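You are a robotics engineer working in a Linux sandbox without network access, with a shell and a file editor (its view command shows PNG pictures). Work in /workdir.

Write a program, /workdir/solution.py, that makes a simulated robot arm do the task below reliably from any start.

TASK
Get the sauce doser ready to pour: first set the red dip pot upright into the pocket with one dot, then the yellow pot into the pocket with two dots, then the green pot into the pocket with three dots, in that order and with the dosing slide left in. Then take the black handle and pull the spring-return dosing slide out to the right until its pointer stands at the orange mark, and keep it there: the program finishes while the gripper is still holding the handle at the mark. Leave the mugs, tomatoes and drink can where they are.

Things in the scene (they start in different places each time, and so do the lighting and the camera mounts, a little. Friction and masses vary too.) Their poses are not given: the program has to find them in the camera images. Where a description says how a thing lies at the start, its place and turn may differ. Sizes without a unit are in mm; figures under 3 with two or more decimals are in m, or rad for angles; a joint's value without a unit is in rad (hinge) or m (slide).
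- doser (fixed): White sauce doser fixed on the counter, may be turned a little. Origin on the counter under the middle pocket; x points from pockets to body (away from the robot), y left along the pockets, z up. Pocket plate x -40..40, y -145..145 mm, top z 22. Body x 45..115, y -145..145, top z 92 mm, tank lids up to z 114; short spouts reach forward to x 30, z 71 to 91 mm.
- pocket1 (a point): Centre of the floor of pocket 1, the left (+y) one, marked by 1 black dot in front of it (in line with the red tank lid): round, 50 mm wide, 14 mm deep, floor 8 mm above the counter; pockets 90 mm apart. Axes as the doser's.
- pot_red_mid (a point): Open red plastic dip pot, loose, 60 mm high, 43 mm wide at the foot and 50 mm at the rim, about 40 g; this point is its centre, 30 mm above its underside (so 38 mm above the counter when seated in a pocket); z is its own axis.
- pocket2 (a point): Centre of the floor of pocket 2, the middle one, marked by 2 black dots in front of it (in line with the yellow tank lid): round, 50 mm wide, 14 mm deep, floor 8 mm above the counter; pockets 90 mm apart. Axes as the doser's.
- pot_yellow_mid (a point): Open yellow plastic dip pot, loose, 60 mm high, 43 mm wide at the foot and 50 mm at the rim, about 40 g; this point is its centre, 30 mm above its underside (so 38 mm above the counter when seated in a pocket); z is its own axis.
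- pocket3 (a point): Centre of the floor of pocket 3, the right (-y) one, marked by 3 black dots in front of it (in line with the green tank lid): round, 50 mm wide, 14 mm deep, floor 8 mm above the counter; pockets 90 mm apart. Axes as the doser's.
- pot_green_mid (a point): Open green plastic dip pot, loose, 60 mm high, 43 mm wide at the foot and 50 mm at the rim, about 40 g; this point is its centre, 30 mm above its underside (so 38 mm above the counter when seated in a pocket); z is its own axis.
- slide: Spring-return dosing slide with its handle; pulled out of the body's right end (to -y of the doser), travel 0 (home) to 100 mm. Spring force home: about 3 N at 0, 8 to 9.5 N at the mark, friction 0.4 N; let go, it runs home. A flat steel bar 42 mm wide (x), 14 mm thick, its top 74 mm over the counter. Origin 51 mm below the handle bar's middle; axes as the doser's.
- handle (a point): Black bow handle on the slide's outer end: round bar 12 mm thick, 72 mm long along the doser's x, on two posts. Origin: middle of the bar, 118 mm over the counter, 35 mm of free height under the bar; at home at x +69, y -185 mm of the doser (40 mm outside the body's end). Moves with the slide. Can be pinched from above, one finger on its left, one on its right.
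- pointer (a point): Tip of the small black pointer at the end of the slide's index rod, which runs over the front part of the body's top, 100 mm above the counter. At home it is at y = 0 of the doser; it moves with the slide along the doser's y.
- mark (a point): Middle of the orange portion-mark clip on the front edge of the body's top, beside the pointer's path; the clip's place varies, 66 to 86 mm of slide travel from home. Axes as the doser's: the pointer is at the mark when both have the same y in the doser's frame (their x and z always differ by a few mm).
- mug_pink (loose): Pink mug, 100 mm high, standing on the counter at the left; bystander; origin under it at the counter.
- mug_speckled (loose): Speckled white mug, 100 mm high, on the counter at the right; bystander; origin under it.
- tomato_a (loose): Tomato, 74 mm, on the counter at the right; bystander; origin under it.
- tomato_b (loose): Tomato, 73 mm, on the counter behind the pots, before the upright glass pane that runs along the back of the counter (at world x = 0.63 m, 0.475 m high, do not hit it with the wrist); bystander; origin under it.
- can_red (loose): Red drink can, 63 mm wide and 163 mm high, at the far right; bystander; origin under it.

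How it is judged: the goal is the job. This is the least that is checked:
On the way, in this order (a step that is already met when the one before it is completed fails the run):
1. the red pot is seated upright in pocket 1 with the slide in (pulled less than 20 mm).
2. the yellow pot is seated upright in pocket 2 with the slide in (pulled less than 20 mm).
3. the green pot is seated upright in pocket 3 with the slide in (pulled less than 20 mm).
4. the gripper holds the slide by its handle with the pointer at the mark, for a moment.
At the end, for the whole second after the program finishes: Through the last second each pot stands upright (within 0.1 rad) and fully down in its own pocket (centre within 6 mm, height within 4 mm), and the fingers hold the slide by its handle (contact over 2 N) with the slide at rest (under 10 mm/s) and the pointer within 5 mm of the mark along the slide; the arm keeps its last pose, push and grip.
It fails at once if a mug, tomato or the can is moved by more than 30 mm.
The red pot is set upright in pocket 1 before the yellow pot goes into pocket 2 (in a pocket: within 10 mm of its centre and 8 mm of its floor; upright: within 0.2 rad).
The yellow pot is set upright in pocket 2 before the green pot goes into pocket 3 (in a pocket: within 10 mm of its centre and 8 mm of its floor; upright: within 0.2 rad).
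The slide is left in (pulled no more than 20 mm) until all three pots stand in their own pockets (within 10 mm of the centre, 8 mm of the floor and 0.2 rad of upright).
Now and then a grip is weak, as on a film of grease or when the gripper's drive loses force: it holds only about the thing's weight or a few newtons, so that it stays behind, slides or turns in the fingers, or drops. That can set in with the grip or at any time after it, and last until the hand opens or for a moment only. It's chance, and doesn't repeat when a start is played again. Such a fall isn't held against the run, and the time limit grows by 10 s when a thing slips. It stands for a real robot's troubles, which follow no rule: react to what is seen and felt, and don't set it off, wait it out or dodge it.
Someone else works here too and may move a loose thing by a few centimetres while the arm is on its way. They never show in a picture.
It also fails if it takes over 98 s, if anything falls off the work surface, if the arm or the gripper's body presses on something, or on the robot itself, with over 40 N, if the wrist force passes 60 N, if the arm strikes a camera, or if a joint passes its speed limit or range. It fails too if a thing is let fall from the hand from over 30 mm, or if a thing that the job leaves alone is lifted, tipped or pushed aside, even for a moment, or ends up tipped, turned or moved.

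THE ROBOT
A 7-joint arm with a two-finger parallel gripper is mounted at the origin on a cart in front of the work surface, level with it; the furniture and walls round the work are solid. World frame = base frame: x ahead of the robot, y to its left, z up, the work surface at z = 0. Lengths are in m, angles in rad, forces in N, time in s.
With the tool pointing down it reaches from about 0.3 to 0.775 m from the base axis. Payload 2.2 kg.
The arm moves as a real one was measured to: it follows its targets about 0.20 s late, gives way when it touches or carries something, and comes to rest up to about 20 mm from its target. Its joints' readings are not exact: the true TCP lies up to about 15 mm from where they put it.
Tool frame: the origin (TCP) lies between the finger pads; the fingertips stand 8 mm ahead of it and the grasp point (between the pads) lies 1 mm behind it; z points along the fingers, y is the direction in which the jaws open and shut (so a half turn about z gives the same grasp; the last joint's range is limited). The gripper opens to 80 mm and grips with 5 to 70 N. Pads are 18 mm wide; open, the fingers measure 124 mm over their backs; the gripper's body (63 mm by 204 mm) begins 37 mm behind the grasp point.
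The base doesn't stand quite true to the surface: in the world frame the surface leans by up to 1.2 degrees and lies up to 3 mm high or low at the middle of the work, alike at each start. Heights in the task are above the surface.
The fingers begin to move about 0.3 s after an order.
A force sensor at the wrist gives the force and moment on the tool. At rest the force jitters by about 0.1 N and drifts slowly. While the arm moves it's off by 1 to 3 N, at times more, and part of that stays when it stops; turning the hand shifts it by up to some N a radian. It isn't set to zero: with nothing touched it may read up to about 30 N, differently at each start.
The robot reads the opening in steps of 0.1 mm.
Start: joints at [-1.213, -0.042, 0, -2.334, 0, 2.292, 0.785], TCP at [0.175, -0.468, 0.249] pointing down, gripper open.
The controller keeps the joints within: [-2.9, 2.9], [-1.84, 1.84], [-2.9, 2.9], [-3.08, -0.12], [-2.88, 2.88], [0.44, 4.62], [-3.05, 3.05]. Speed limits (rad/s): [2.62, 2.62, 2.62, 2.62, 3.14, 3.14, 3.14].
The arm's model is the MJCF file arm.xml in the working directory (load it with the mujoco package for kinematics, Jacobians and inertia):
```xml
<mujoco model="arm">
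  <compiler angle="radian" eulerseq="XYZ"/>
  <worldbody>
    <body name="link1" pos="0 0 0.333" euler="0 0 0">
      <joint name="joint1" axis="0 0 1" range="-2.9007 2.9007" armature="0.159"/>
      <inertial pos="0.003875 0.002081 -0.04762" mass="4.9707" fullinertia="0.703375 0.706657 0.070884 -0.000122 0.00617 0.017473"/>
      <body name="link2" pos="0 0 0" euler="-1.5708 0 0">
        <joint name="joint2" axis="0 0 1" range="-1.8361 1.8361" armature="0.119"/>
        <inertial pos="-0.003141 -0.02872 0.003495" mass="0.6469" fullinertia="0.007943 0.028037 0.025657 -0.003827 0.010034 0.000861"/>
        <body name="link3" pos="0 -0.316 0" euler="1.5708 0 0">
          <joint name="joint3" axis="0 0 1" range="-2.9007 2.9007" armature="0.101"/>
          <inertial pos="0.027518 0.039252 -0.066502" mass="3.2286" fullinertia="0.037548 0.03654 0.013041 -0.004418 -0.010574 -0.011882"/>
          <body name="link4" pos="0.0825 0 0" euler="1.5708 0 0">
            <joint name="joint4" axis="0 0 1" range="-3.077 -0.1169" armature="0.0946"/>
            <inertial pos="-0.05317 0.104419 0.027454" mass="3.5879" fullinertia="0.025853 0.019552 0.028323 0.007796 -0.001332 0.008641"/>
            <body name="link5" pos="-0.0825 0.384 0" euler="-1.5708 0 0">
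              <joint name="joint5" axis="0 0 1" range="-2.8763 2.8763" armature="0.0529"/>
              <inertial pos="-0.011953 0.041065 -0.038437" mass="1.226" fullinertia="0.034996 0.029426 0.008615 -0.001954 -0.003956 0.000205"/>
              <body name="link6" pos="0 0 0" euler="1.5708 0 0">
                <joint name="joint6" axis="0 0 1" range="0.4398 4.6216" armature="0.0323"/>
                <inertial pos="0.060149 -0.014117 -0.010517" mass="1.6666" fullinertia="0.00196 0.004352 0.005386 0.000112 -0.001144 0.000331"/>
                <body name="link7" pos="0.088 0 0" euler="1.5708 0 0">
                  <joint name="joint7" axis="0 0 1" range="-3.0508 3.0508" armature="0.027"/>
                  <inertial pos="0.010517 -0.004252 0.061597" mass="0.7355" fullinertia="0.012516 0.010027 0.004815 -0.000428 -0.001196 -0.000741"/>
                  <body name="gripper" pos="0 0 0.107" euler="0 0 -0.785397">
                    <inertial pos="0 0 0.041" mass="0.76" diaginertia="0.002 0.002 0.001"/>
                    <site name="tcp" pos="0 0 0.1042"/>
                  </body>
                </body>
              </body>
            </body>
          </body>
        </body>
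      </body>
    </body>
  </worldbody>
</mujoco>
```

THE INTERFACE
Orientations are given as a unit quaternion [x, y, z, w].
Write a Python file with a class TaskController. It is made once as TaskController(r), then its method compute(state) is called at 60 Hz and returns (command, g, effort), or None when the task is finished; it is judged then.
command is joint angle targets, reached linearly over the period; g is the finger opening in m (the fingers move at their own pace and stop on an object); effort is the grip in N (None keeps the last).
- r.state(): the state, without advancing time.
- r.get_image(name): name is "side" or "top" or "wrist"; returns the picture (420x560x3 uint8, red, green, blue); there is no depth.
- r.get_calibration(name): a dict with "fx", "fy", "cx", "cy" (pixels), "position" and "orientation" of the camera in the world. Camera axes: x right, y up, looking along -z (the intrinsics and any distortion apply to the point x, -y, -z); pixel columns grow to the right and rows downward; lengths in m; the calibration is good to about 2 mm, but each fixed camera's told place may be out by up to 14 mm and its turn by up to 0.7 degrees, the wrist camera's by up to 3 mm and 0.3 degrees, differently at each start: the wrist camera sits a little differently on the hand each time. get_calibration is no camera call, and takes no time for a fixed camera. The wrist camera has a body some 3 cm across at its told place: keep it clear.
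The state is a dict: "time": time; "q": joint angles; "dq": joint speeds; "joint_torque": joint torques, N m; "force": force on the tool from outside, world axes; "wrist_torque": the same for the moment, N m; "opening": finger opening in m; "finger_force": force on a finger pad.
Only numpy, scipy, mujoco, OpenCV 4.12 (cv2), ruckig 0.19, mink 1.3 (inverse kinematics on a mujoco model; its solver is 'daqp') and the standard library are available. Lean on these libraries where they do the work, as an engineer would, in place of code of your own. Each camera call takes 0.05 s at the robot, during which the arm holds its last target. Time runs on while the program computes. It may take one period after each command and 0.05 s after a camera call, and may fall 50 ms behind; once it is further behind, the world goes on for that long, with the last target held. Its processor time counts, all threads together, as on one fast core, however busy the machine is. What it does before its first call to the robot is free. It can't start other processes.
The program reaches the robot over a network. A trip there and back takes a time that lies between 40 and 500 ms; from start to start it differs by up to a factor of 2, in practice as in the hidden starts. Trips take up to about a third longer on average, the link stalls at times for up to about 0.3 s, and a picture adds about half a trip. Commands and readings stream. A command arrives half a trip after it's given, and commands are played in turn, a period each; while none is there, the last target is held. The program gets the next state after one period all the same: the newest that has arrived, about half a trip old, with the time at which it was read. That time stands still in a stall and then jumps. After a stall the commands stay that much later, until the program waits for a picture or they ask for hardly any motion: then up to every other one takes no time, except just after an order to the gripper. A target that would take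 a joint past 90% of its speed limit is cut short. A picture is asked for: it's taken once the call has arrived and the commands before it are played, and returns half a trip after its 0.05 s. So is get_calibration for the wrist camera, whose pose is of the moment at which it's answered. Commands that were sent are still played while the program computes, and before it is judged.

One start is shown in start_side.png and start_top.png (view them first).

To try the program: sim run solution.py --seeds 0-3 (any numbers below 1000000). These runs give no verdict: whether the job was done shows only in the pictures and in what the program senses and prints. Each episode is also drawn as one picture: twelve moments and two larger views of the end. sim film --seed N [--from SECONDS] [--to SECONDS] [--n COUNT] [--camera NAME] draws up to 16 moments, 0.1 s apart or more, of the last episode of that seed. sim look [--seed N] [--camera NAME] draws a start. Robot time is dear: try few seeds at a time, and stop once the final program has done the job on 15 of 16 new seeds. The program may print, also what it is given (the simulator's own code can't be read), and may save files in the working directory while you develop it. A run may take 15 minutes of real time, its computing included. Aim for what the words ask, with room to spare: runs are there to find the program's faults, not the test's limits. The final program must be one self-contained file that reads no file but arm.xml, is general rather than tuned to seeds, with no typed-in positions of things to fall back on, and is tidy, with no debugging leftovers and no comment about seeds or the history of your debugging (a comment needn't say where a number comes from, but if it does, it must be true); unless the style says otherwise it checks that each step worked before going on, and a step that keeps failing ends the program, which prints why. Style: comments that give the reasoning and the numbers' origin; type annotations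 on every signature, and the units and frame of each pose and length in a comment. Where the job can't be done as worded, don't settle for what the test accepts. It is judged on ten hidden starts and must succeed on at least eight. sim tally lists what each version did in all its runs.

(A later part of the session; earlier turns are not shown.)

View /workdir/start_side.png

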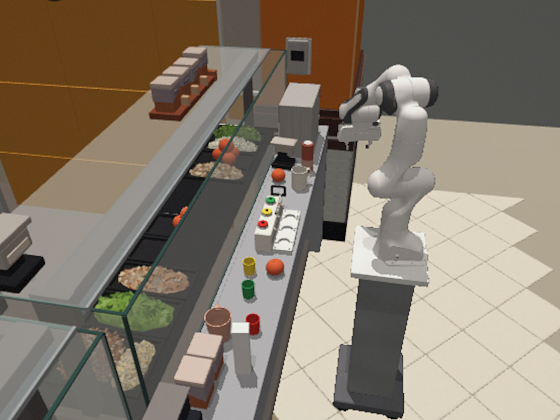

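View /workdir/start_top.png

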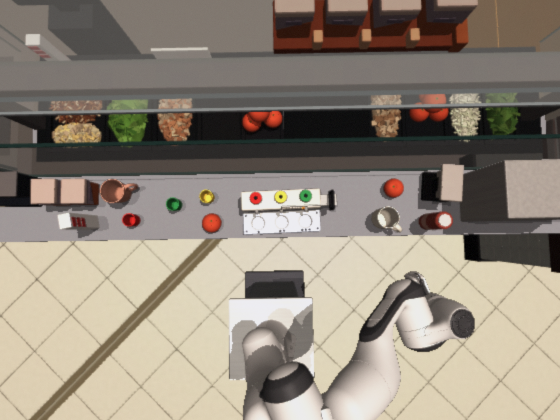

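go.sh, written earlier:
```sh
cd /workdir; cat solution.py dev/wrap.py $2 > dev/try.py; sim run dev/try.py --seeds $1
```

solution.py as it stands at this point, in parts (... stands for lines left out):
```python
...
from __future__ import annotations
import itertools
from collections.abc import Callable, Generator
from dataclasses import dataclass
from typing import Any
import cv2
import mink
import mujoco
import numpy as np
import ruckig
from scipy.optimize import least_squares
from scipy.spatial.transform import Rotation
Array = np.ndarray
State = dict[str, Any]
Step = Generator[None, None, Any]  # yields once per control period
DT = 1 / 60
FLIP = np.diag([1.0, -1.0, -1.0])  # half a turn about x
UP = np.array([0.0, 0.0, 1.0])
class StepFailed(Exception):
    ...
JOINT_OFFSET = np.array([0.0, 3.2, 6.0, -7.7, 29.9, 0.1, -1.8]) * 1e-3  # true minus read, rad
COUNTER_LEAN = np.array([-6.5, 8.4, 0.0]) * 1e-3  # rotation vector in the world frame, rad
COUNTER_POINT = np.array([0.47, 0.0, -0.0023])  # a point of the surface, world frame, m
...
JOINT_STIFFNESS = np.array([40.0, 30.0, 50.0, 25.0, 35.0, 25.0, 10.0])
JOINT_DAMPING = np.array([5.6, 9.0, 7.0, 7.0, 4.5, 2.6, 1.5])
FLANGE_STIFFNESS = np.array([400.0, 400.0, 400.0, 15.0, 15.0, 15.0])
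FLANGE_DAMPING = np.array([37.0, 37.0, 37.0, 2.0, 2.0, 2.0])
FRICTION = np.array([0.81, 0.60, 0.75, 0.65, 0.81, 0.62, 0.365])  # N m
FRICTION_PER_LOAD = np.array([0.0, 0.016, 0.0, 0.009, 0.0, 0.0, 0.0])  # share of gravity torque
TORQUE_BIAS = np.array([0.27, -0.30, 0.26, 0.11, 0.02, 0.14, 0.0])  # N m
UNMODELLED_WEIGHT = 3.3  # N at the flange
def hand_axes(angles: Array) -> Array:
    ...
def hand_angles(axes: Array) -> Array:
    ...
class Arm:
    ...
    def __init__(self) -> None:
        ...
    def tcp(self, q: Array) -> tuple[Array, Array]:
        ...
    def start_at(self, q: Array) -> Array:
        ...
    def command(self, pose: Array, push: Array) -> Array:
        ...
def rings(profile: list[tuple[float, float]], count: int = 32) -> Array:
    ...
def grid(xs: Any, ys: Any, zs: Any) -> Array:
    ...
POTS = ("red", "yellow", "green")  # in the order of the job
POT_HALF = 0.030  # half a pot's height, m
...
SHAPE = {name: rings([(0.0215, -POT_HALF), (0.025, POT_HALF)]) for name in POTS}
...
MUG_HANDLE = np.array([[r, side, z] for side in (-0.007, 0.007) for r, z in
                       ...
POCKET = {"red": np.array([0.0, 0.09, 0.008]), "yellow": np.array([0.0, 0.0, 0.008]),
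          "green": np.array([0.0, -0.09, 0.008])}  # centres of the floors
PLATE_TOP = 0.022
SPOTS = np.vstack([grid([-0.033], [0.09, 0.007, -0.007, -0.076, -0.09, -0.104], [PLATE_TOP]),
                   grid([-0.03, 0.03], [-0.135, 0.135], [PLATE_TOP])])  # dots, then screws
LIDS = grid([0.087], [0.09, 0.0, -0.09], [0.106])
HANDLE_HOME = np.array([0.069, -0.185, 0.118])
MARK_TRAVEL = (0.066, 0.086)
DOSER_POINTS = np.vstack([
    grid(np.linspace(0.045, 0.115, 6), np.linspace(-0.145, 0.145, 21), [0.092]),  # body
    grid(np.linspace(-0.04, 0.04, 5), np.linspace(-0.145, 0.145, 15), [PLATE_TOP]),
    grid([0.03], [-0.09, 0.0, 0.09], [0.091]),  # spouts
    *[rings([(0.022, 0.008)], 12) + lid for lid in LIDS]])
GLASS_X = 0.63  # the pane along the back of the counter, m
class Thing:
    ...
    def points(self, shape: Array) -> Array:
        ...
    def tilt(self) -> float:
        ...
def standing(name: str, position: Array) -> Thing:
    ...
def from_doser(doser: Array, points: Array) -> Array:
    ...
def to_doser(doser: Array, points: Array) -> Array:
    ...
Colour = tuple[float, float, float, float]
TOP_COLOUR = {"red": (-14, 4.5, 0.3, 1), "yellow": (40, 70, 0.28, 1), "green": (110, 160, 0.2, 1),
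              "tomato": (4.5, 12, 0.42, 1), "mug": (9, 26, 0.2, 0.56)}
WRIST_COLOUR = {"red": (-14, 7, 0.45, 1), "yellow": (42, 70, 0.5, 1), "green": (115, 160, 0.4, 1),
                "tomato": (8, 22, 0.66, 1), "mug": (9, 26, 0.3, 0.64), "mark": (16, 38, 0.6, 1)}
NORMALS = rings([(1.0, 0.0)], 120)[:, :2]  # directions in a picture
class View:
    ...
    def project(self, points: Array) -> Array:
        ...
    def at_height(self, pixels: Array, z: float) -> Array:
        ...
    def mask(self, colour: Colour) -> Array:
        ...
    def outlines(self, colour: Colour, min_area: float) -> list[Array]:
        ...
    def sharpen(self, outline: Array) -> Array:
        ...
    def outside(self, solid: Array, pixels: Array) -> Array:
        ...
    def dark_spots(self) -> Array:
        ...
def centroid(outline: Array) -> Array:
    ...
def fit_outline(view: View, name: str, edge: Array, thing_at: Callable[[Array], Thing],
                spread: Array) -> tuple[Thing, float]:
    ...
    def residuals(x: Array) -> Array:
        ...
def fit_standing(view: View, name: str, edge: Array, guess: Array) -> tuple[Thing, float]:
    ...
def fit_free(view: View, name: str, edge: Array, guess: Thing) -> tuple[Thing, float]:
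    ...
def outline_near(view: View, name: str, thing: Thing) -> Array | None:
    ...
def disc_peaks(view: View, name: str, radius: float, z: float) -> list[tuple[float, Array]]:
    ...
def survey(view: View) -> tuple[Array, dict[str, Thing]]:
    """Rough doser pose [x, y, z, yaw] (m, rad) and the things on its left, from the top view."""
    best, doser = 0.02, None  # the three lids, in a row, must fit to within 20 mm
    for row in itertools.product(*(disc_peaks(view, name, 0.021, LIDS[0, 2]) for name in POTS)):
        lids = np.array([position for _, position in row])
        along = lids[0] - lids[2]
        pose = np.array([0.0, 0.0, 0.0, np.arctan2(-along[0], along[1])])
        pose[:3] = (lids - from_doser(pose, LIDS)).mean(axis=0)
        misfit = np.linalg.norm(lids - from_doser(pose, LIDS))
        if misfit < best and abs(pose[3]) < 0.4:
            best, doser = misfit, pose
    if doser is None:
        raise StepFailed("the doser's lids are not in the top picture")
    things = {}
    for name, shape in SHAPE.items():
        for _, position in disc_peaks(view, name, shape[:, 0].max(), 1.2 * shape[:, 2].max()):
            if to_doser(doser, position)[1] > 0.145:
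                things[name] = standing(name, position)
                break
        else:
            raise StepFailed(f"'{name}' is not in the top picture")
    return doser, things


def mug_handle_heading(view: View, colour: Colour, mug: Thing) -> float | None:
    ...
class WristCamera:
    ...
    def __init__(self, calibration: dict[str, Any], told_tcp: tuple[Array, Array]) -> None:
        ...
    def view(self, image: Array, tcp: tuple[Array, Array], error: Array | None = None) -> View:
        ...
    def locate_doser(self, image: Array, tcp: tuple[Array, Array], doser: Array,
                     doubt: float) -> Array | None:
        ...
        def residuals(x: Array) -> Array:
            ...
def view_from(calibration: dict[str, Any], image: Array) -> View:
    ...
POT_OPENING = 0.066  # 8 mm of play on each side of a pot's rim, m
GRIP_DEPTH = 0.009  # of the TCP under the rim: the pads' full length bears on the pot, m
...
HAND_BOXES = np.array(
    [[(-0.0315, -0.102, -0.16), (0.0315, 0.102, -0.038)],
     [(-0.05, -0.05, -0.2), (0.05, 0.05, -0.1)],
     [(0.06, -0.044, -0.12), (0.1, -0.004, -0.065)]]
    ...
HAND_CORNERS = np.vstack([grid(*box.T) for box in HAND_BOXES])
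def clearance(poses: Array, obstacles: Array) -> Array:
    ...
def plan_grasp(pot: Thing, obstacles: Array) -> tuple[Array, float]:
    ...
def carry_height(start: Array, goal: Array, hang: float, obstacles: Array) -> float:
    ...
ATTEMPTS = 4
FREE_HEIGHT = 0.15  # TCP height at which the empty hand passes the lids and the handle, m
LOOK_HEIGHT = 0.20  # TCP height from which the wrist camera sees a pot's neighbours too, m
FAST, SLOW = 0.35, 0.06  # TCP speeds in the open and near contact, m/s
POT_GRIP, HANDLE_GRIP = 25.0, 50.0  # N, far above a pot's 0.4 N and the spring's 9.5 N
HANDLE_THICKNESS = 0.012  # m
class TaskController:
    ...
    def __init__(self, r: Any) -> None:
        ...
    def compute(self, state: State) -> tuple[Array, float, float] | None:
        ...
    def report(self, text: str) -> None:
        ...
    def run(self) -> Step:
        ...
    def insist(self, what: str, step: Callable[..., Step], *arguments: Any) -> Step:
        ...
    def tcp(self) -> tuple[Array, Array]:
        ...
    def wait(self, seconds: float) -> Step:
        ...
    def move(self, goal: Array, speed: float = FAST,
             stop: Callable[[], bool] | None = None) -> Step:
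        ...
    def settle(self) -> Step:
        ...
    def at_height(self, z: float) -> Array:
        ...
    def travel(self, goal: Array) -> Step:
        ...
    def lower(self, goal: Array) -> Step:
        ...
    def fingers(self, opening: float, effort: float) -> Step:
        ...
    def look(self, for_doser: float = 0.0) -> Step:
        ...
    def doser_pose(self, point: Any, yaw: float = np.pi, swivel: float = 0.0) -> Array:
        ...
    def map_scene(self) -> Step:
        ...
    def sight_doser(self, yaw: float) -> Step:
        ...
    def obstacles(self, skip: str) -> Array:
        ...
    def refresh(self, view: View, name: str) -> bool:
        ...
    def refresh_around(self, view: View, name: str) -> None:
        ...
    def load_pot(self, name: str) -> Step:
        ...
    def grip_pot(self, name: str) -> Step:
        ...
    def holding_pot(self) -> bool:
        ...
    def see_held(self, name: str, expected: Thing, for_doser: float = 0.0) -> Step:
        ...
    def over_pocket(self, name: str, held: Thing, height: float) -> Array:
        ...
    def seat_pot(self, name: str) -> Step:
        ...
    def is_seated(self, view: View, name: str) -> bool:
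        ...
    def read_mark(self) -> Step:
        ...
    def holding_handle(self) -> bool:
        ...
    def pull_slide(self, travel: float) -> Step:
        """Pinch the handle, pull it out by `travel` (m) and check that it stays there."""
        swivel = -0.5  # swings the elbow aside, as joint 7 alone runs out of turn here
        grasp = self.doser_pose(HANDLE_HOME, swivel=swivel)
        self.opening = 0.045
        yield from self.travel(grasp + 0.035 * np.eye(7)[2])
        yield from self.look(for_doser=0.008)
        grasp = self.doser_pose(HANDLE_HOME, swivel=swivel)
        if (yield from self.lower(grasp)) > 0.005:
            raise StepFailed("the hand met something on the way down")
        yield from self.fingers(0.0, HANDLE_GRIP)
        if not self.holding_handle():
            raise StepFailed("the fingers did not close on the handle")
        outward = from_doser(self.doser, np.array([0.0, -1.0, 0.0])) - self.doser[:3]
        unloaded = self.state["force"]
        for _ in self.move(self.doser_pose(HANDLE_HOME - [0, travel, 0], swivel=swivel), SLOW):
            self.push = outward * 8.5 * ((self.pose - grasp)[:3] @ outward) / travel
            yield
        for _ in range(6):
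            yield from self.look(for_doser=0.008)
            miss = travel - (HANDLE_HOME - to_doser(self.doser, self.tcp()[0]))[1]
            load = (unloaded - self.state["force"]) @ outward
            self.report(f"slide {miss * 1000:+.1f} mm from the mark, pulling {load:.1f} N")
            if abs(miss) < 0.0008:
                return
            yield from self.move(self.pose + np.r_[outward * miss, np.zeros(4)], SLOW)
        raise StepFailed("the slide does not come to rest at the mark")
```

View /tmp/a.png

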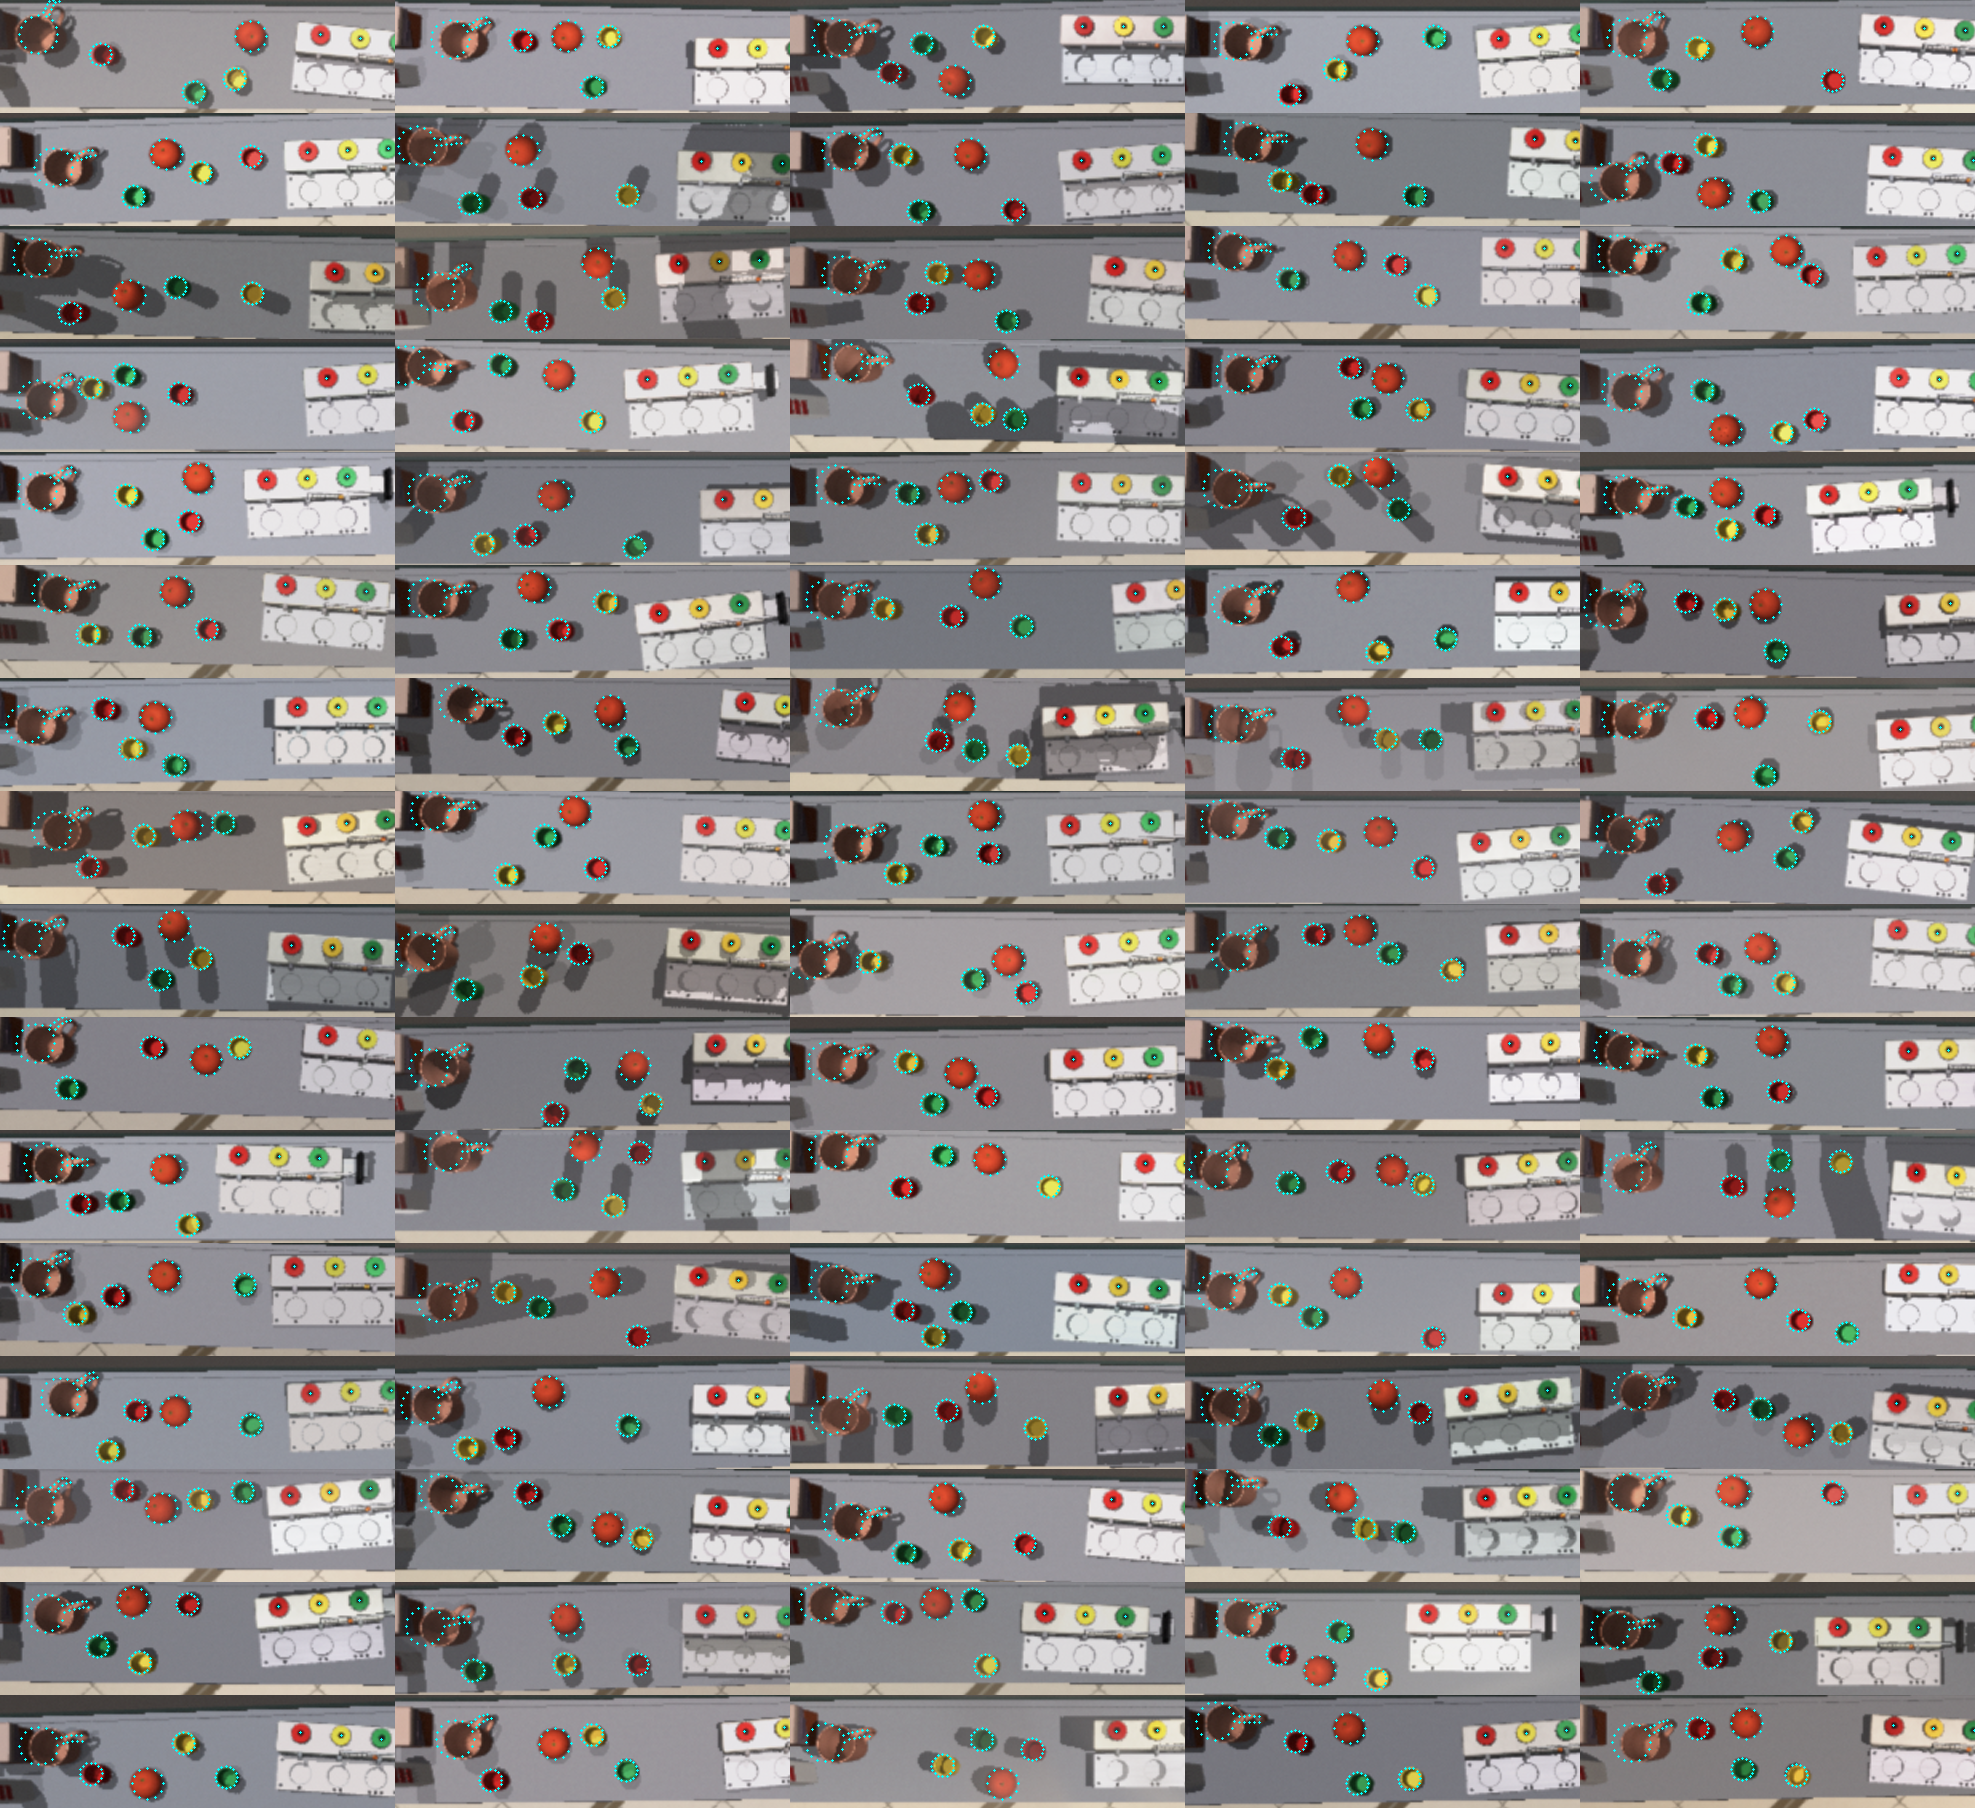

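```bash
cd /workdir; sed -i 's/swivel = -0.5 /swivel = 0.6 /; s/disc_peaks(view, name, shape\[:, 0\].max(), 1.2 \* shape\[:, 2\].max())/disc_peaks(view, name, 1.1 * shape[:, 0].max(), shape[:, 2].max())/' solution.py; time bash dev/go.sh 0-3
```

```bash
cd /workdir; cat > dev/tops3.py <<'E'
import sys; sys.path.insert(0,'.')
from solution import *
import glob,time
R0=Rotation.from_quat([-0.014,0.02,0.7107,-0.703]).as_matrix()@FLIP; vis=[]
for f in sorted(glob.glob('dev/tops/*.png')):
    im=cv2.imread(f)[:,:,::-1].copy(); V=View(im,np.array([367.15,367.15,278.33,205.64]),np.array([.426,-.025,1.403]),R0)
    v=cv2.resize(im[:,:,::-1],None,fx=2.5,fy=2.5,interpolation=cv2.INTER_CUBIC); d,T=survey(V)
    P=from_doser(d,grid([-.0315,.0315],[-.102,.102],[.038])[[0,1,3,2]]+HANDLE_HOME-[0,.086,0])
    cv2.polylines(v,[(V.project(P)*2.5+1).astype(np.int32)],True,(255,255,0)); vis.append((d[1],v[380:620,760:1240]))
vis=[v for _,v in sorted(vis,key=lambda a:a[0])][:20]
cv2.imwrite('/tmp/b.png',np.vstack([np.hstack(vis[i:i+4]) for i in range(0,20,4)]))
E
python dev/tops3.py
```

View /tmp/b.png

```text
seed 0: ran (51.07 s, 0.61 s of it while the program computed)
  peaks (forces smoothed over 0.04 s; joint_speed as a share of its limit): {'wrist_N': 4.92, 'joint_speed': 0.48}
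  printed:
    id 7225 delay 0.25830000000000003
     11.7 s  red pot gripped with 26 mm of room
       held [ 2.8  0.6 20.6] [-0.126 -0.005 -0.992] world [-0.022 -0.003  1.   ] ang [3.14 0.15 0.  ] 0.04953
       held [ 3.1  0.1 20.6] [-0.128 -0.008 -0.992] world [ 0.005 -0.002  1.   ] ang [3.05 0.13 0.01] 0.04953
     19.4 s  red pot: 0.8 mm off centre, -2.8 mm high, tilted 0.01 rad
     25.6 s  yellow pot gripped with 53 mm of room
       held [ 3.5  0.1 21.9] [-0.144 -0.006 -0.99 ] world [-0.005 -0.004  1.   ] ang [ 3.14  0.15 -0.  ] 0.049402999999999996
       held [ 3.9  0.1 21.7] [-0.14  -0.009 -0.99 ] world [-0.    -0.003  1.   ] ang [3.05 0.14 0.01] 0.049402999999999996
     33.6 s  yellow pot: 0.7 mm off centre, -2.7 mm high, tilted 0.01 rad
     39.2 s  green pot gripped with 40 mm of room
       held [ 2.1  0.1 21.7] [-0.134 -0.008 -0.991] world [-0.014 -0.006  1.   ] ang [3.14 0.15 0.  ] 0.04953
       held [ 2.3  0.1 21.7] [-0.127 -0.009 -0.992] world [-0.004 -0.001  1.   ] ang [3.05 0.13 0.01] 0.04953
     46.7 s  green pot: 0.7 mm off centre, -2.8 mm high, tilted 0.01 rad
     47.9 s  red pot: 3.7 mm off centre, -4.6 mm high, tilted 0.06 rad
     47.9 s  reading the mark: the red pot is not seated
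     48.4 s  red pot: 3.7 mm off centre, -4.6 mm high, tilted 0.06 rad
     48.4 s  reading the mark: the red pot is not seated
     49.0 s  red pot: 3.8 mm off centre, -4.6 mm high, tilted 0.06 rad
     49.0 s  reading the mark: the red pot is not seated
     49.5 s  red pot: 3.7 mm off centre, -4.7 mm high, tilted 0.06 rad
     49.5 s  reading the mark: the red pot is not seated
     49.5 s  stopping: reading the mark failed 4 times
seed 1: ran (51.33 s, 0.9 s of it while the program computed)
  peaks (forces smoothed over 0.04 s; joint_speed as a share of its limit): {'wrist_N': 6.38, 'joint_speed': 0.49}
  printed:
    id 2189 delay 0.24170000000000003
     11.2 s  red pot gripped with 22 mm of room
       held [ 2.1  0.1 21.2] [-0.152  0.008 -0.988] world [0.003 0.01  1.   ] ang [ 3.14  0.15 -0.  ] 0.04826
       held [ 2.2  0.3 21.1] [-0.149  0.006 -0.989] world [ 0.003 -0.003  1.   ] ang [ 3.23  0.15 -0.01] 0.04826
     18.3 s  red pot: 1.1 mm off centre, -2.2 mm high, tilted 0.00 rad
     24.6 s  yellow pot gripped with 26 mm of room
       held [ 3.1  0.1 21. ] [-0.144 -0.    -0.99 ] world [-0.006  0.002  1.   ] ang [ 3.14  0.15 -0.  ] 0.04953
       held [ 3.   0.2 21.2] [-0.142 -0.002 -0.99 ] world [ 0.002 -0.002  1.   ] ang [3.23 0.14 0.  ] 0.04953
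     32.6 s  yellow pot: 0.7 mm off centre, -2.7 mm high, tilted 0.01 rad
     38.8 s  green pot gripped with 18 mm of room
       held [ 2.7 -0.8 23.6] [-0.146  0.055 -0.988] world [-0.003  0.058  0.998] ang [3.14 0.15 0.  ] 0.048133
       held [ 2.6 -0.8 23.6] [-0.153  0.054 -0.987] world [0.036 0.034 0.999] ang [ 3.23  0.15 -0.06] 0.048133
     47.0 s  green pot: 2.6 mm off centre, -2.9 mm high, tilted 0.01 rad
     48.1 s  red pot: 3.1 mm off centre, -2.9 mm high, tilted 0.08 rad
     48.1 s  yellow pot: 0.7 mm off centre, -3.4 mm high, tilted 0.01 rad
     48.1 s  green pot: 2.5 mm off centre, -5.8 mm high, tilted 0.01 rad
     48.1 s  reading the mark: the green pot is not seated
     48.7 s  red pot: 3.7 mm off centre, -3.9 mm high, tilted 0.06 rad
     48.7 s  yellow pot: 0.5 mm off centre, -3.0 mm high, tilted 0.01 rad
     48.7 s  green pot: 2.6 mm off centre, -6.0 mm high, tilted 0.01 rad
     48.7 s  reading the mark: the green pot is not seated
     49.2 s  red pot: 3.2 mm off centre, -3.4 mm high, tilted 0.05 rad
     49.2 s  yellow pot: 0.6 mm off centre, -3.2 mm high, tilted 0.01 rad
     49.2 s  green pot: 2.5 mm off centre, -5.9 mm high, tilted 0.01 rad
     49.2 s  reading the mark: the green pot is not seated
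     49.8 s  red pot: 3.4 mm off centre, -3.6 mm high, tilted 0.05 rad
     49.8 s  yellow pot: 0.6 mm off centre, -3.0 mm high, tilted 0.01 rad
     49.8 s  green pot: 2.5 mm off centre, -5.9 mm high, tilted 0.01 rad
     49.8 s  reading the mark: the green pot is not seated
     49.8 s  stopping: reading the mark failed 4 times
seed 2: stopped at 49.23 s: the arm or the gripper's body pressed on something with over 40 N (arm wrist2 on display_case_2_c1) (49.23 s, 0.48 s of it while the program computed)
  peaks (forces smoothed over 0.04 s; joint_speed as a share of its limit): {'wrist_N': 34.66, 'joint_speed': 0.79}; upsets: ['pot_red was moved 19 mm at 7.0 s']
  printed:
    id 537 delay 0.39170000000000005
     11.9 s  red pot gripped with 18 mm of room
       held [ 2.  -0.  21.6] [-0.131  0.002 -0.991] world [-0.017  0.005  1.   ] ang [ 3.05  0.15 -0.  ] 0.048387
       held [ 2.   0.2 21.4] [-0.129  0.005 -0.992] world [0.001 0.004 1.   ] ang [ 3.06  0.13 -0.  ] 0.048387
     19.4 s  red pot: 0.8 mm off centre, -2.8 mm high, tilted 0.01 rad
     26.0 s  yellow pot gripped with 46 mm of room
       held [ 2.5  0.4 21.6] [-0.147 -0.005 -0.989] world [-0.002 -0.003  1.   ] ang [3.14 0.15 0.  ] 0.049402999999999996
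       held [ 2.8  0.3 21.4] [-0.144 -0.009 -0.99 ] world [ 0.    -0.003  1.   ] ang [3.06 0.15 0.01] 0.049402999999999996
     34.8 s  yellow pot: 1.3 mm off centre, -3.1 mm high, tilted 0.01 rad
     40.9 s  green pot gripped with 15 mm of room
       held [ 6.6  0.5 19.9] [-0.345 -0.004 -0.939] world [-0.001 -0.004  1.   ] ang [2.44 0.35 0.  ] 0.048006
       held [ 7.   0.4 19.6] [-0.341 -0.006 -0.94 ] world [0.041 0.025 0.999] ang [3.06 0.35 0.  ] 0.048006
     47.4 s  seating the green pot: it does not go into its pocket
seed 3: ran (56.93 s, 0.64 s of it while the program computed)
  peaks (forces smoothed over 0.04 s; joint_speed as a share of its limit): {'wrist_N': 5.08, 'joint_speed': 0.47}; upsets: ['pot_red was moved 25 mm at 6.0 s']
  printed:
    id 6627 delay 0.25
     10.9 s  red pot gripped with 18 mm of room
     12.3 s  seating the red pot: it is no longer in the hand
     17.3 s  red pot gripped with 18 mm of room
       held [ 1.4  0.5 21.6] [-0.136  0.002 -0.991] world [-0.012  0.003  1.   ] ang [ 3.14  0.15 -0.  ] 0.048006
       held [ 1.6  0.3 21.7] [-0.14   0.001 -0.99 ] world [ 0.009 -0.001  1.   ] ang [ 3.16  0.14 -0.  ] 0.048006
     24.2 s  red pot: 0.3 mm off centre, -2.4 mm high, tilted 0.01 rad
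     30.6 s  yellow pot gripped with 15 mm of room
       held [ 2.2  0.1 21.1] [-0.131 -0.001 -0.991] world [-0.015 -0.007  1.   ] ang [3.67 0.15 0.  ] 0.049021999999999996
       held [ 2.1  0.1 21. ] [-0.139  0.002 -0.99 ] world [0.013 0.002 1.   ] ang [3.16 0.13 0.  ] 0.049021999999999996
     38.7 s  yellow pot: 0.5 mm off centre, -2.4 mm high, tilted 0.01 rad
     44.7 s  green pot gripped with 35 mm of room
       held [ 2.3  0.2 21.3] [-0.135 -0.003 -0.991] world [-0.014 -0.     1.   ] ang [ 3.14  0.15 -0.  ] 0.049276
       held [ 2.4  0.3 21.1] [-0.139 -0.001 -0.99 ] world [ 0.009 -0.     1.   ] ang [3.16 0.14 0.  ] 0.049276
     52.7 s  green pot: 1.3 mm off centre, -2.1 mm high, tilted 0.01 rad
     53.8 s  red pot: 4.1 mm off centre, -5.6 mm high, tilted 0.02 rad
     53.8 s  reading the mark: the red pot is not seated
     54.4 s  red pot: 4.0 mm off centre, -5.4 mm high, tilted 0.02 rad
     54.4 s  reading the mark: the red pot is not seated
     54.9 s  red pot: 3.7 mm off centre, -4.7 mm high, tilted 0.05 rad
     54.9 s  reading the mark: the red pot is not seated
     55.4 s  red pot: 3.7 mm off centre, -4.6 mm high, tilted 0.05 rad
     55.4 s  reading the mark: the red pot is not seated
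     55.4 s  stopping: reading the mark failed 4 times
seed 0 drawn, picture: /workdir/pics/film_12_0.png
seed 1 drawn, picture: /workdir/pics/film_12_1.png
seed 2 drawn, picture: /workdir/pics/film_12_2.png
seed 3 drawn, picture: /workdir/pics/film_12_3.png
4 run

real	2m6.039s
user	0m0.074s
sys	0m0.004s
```

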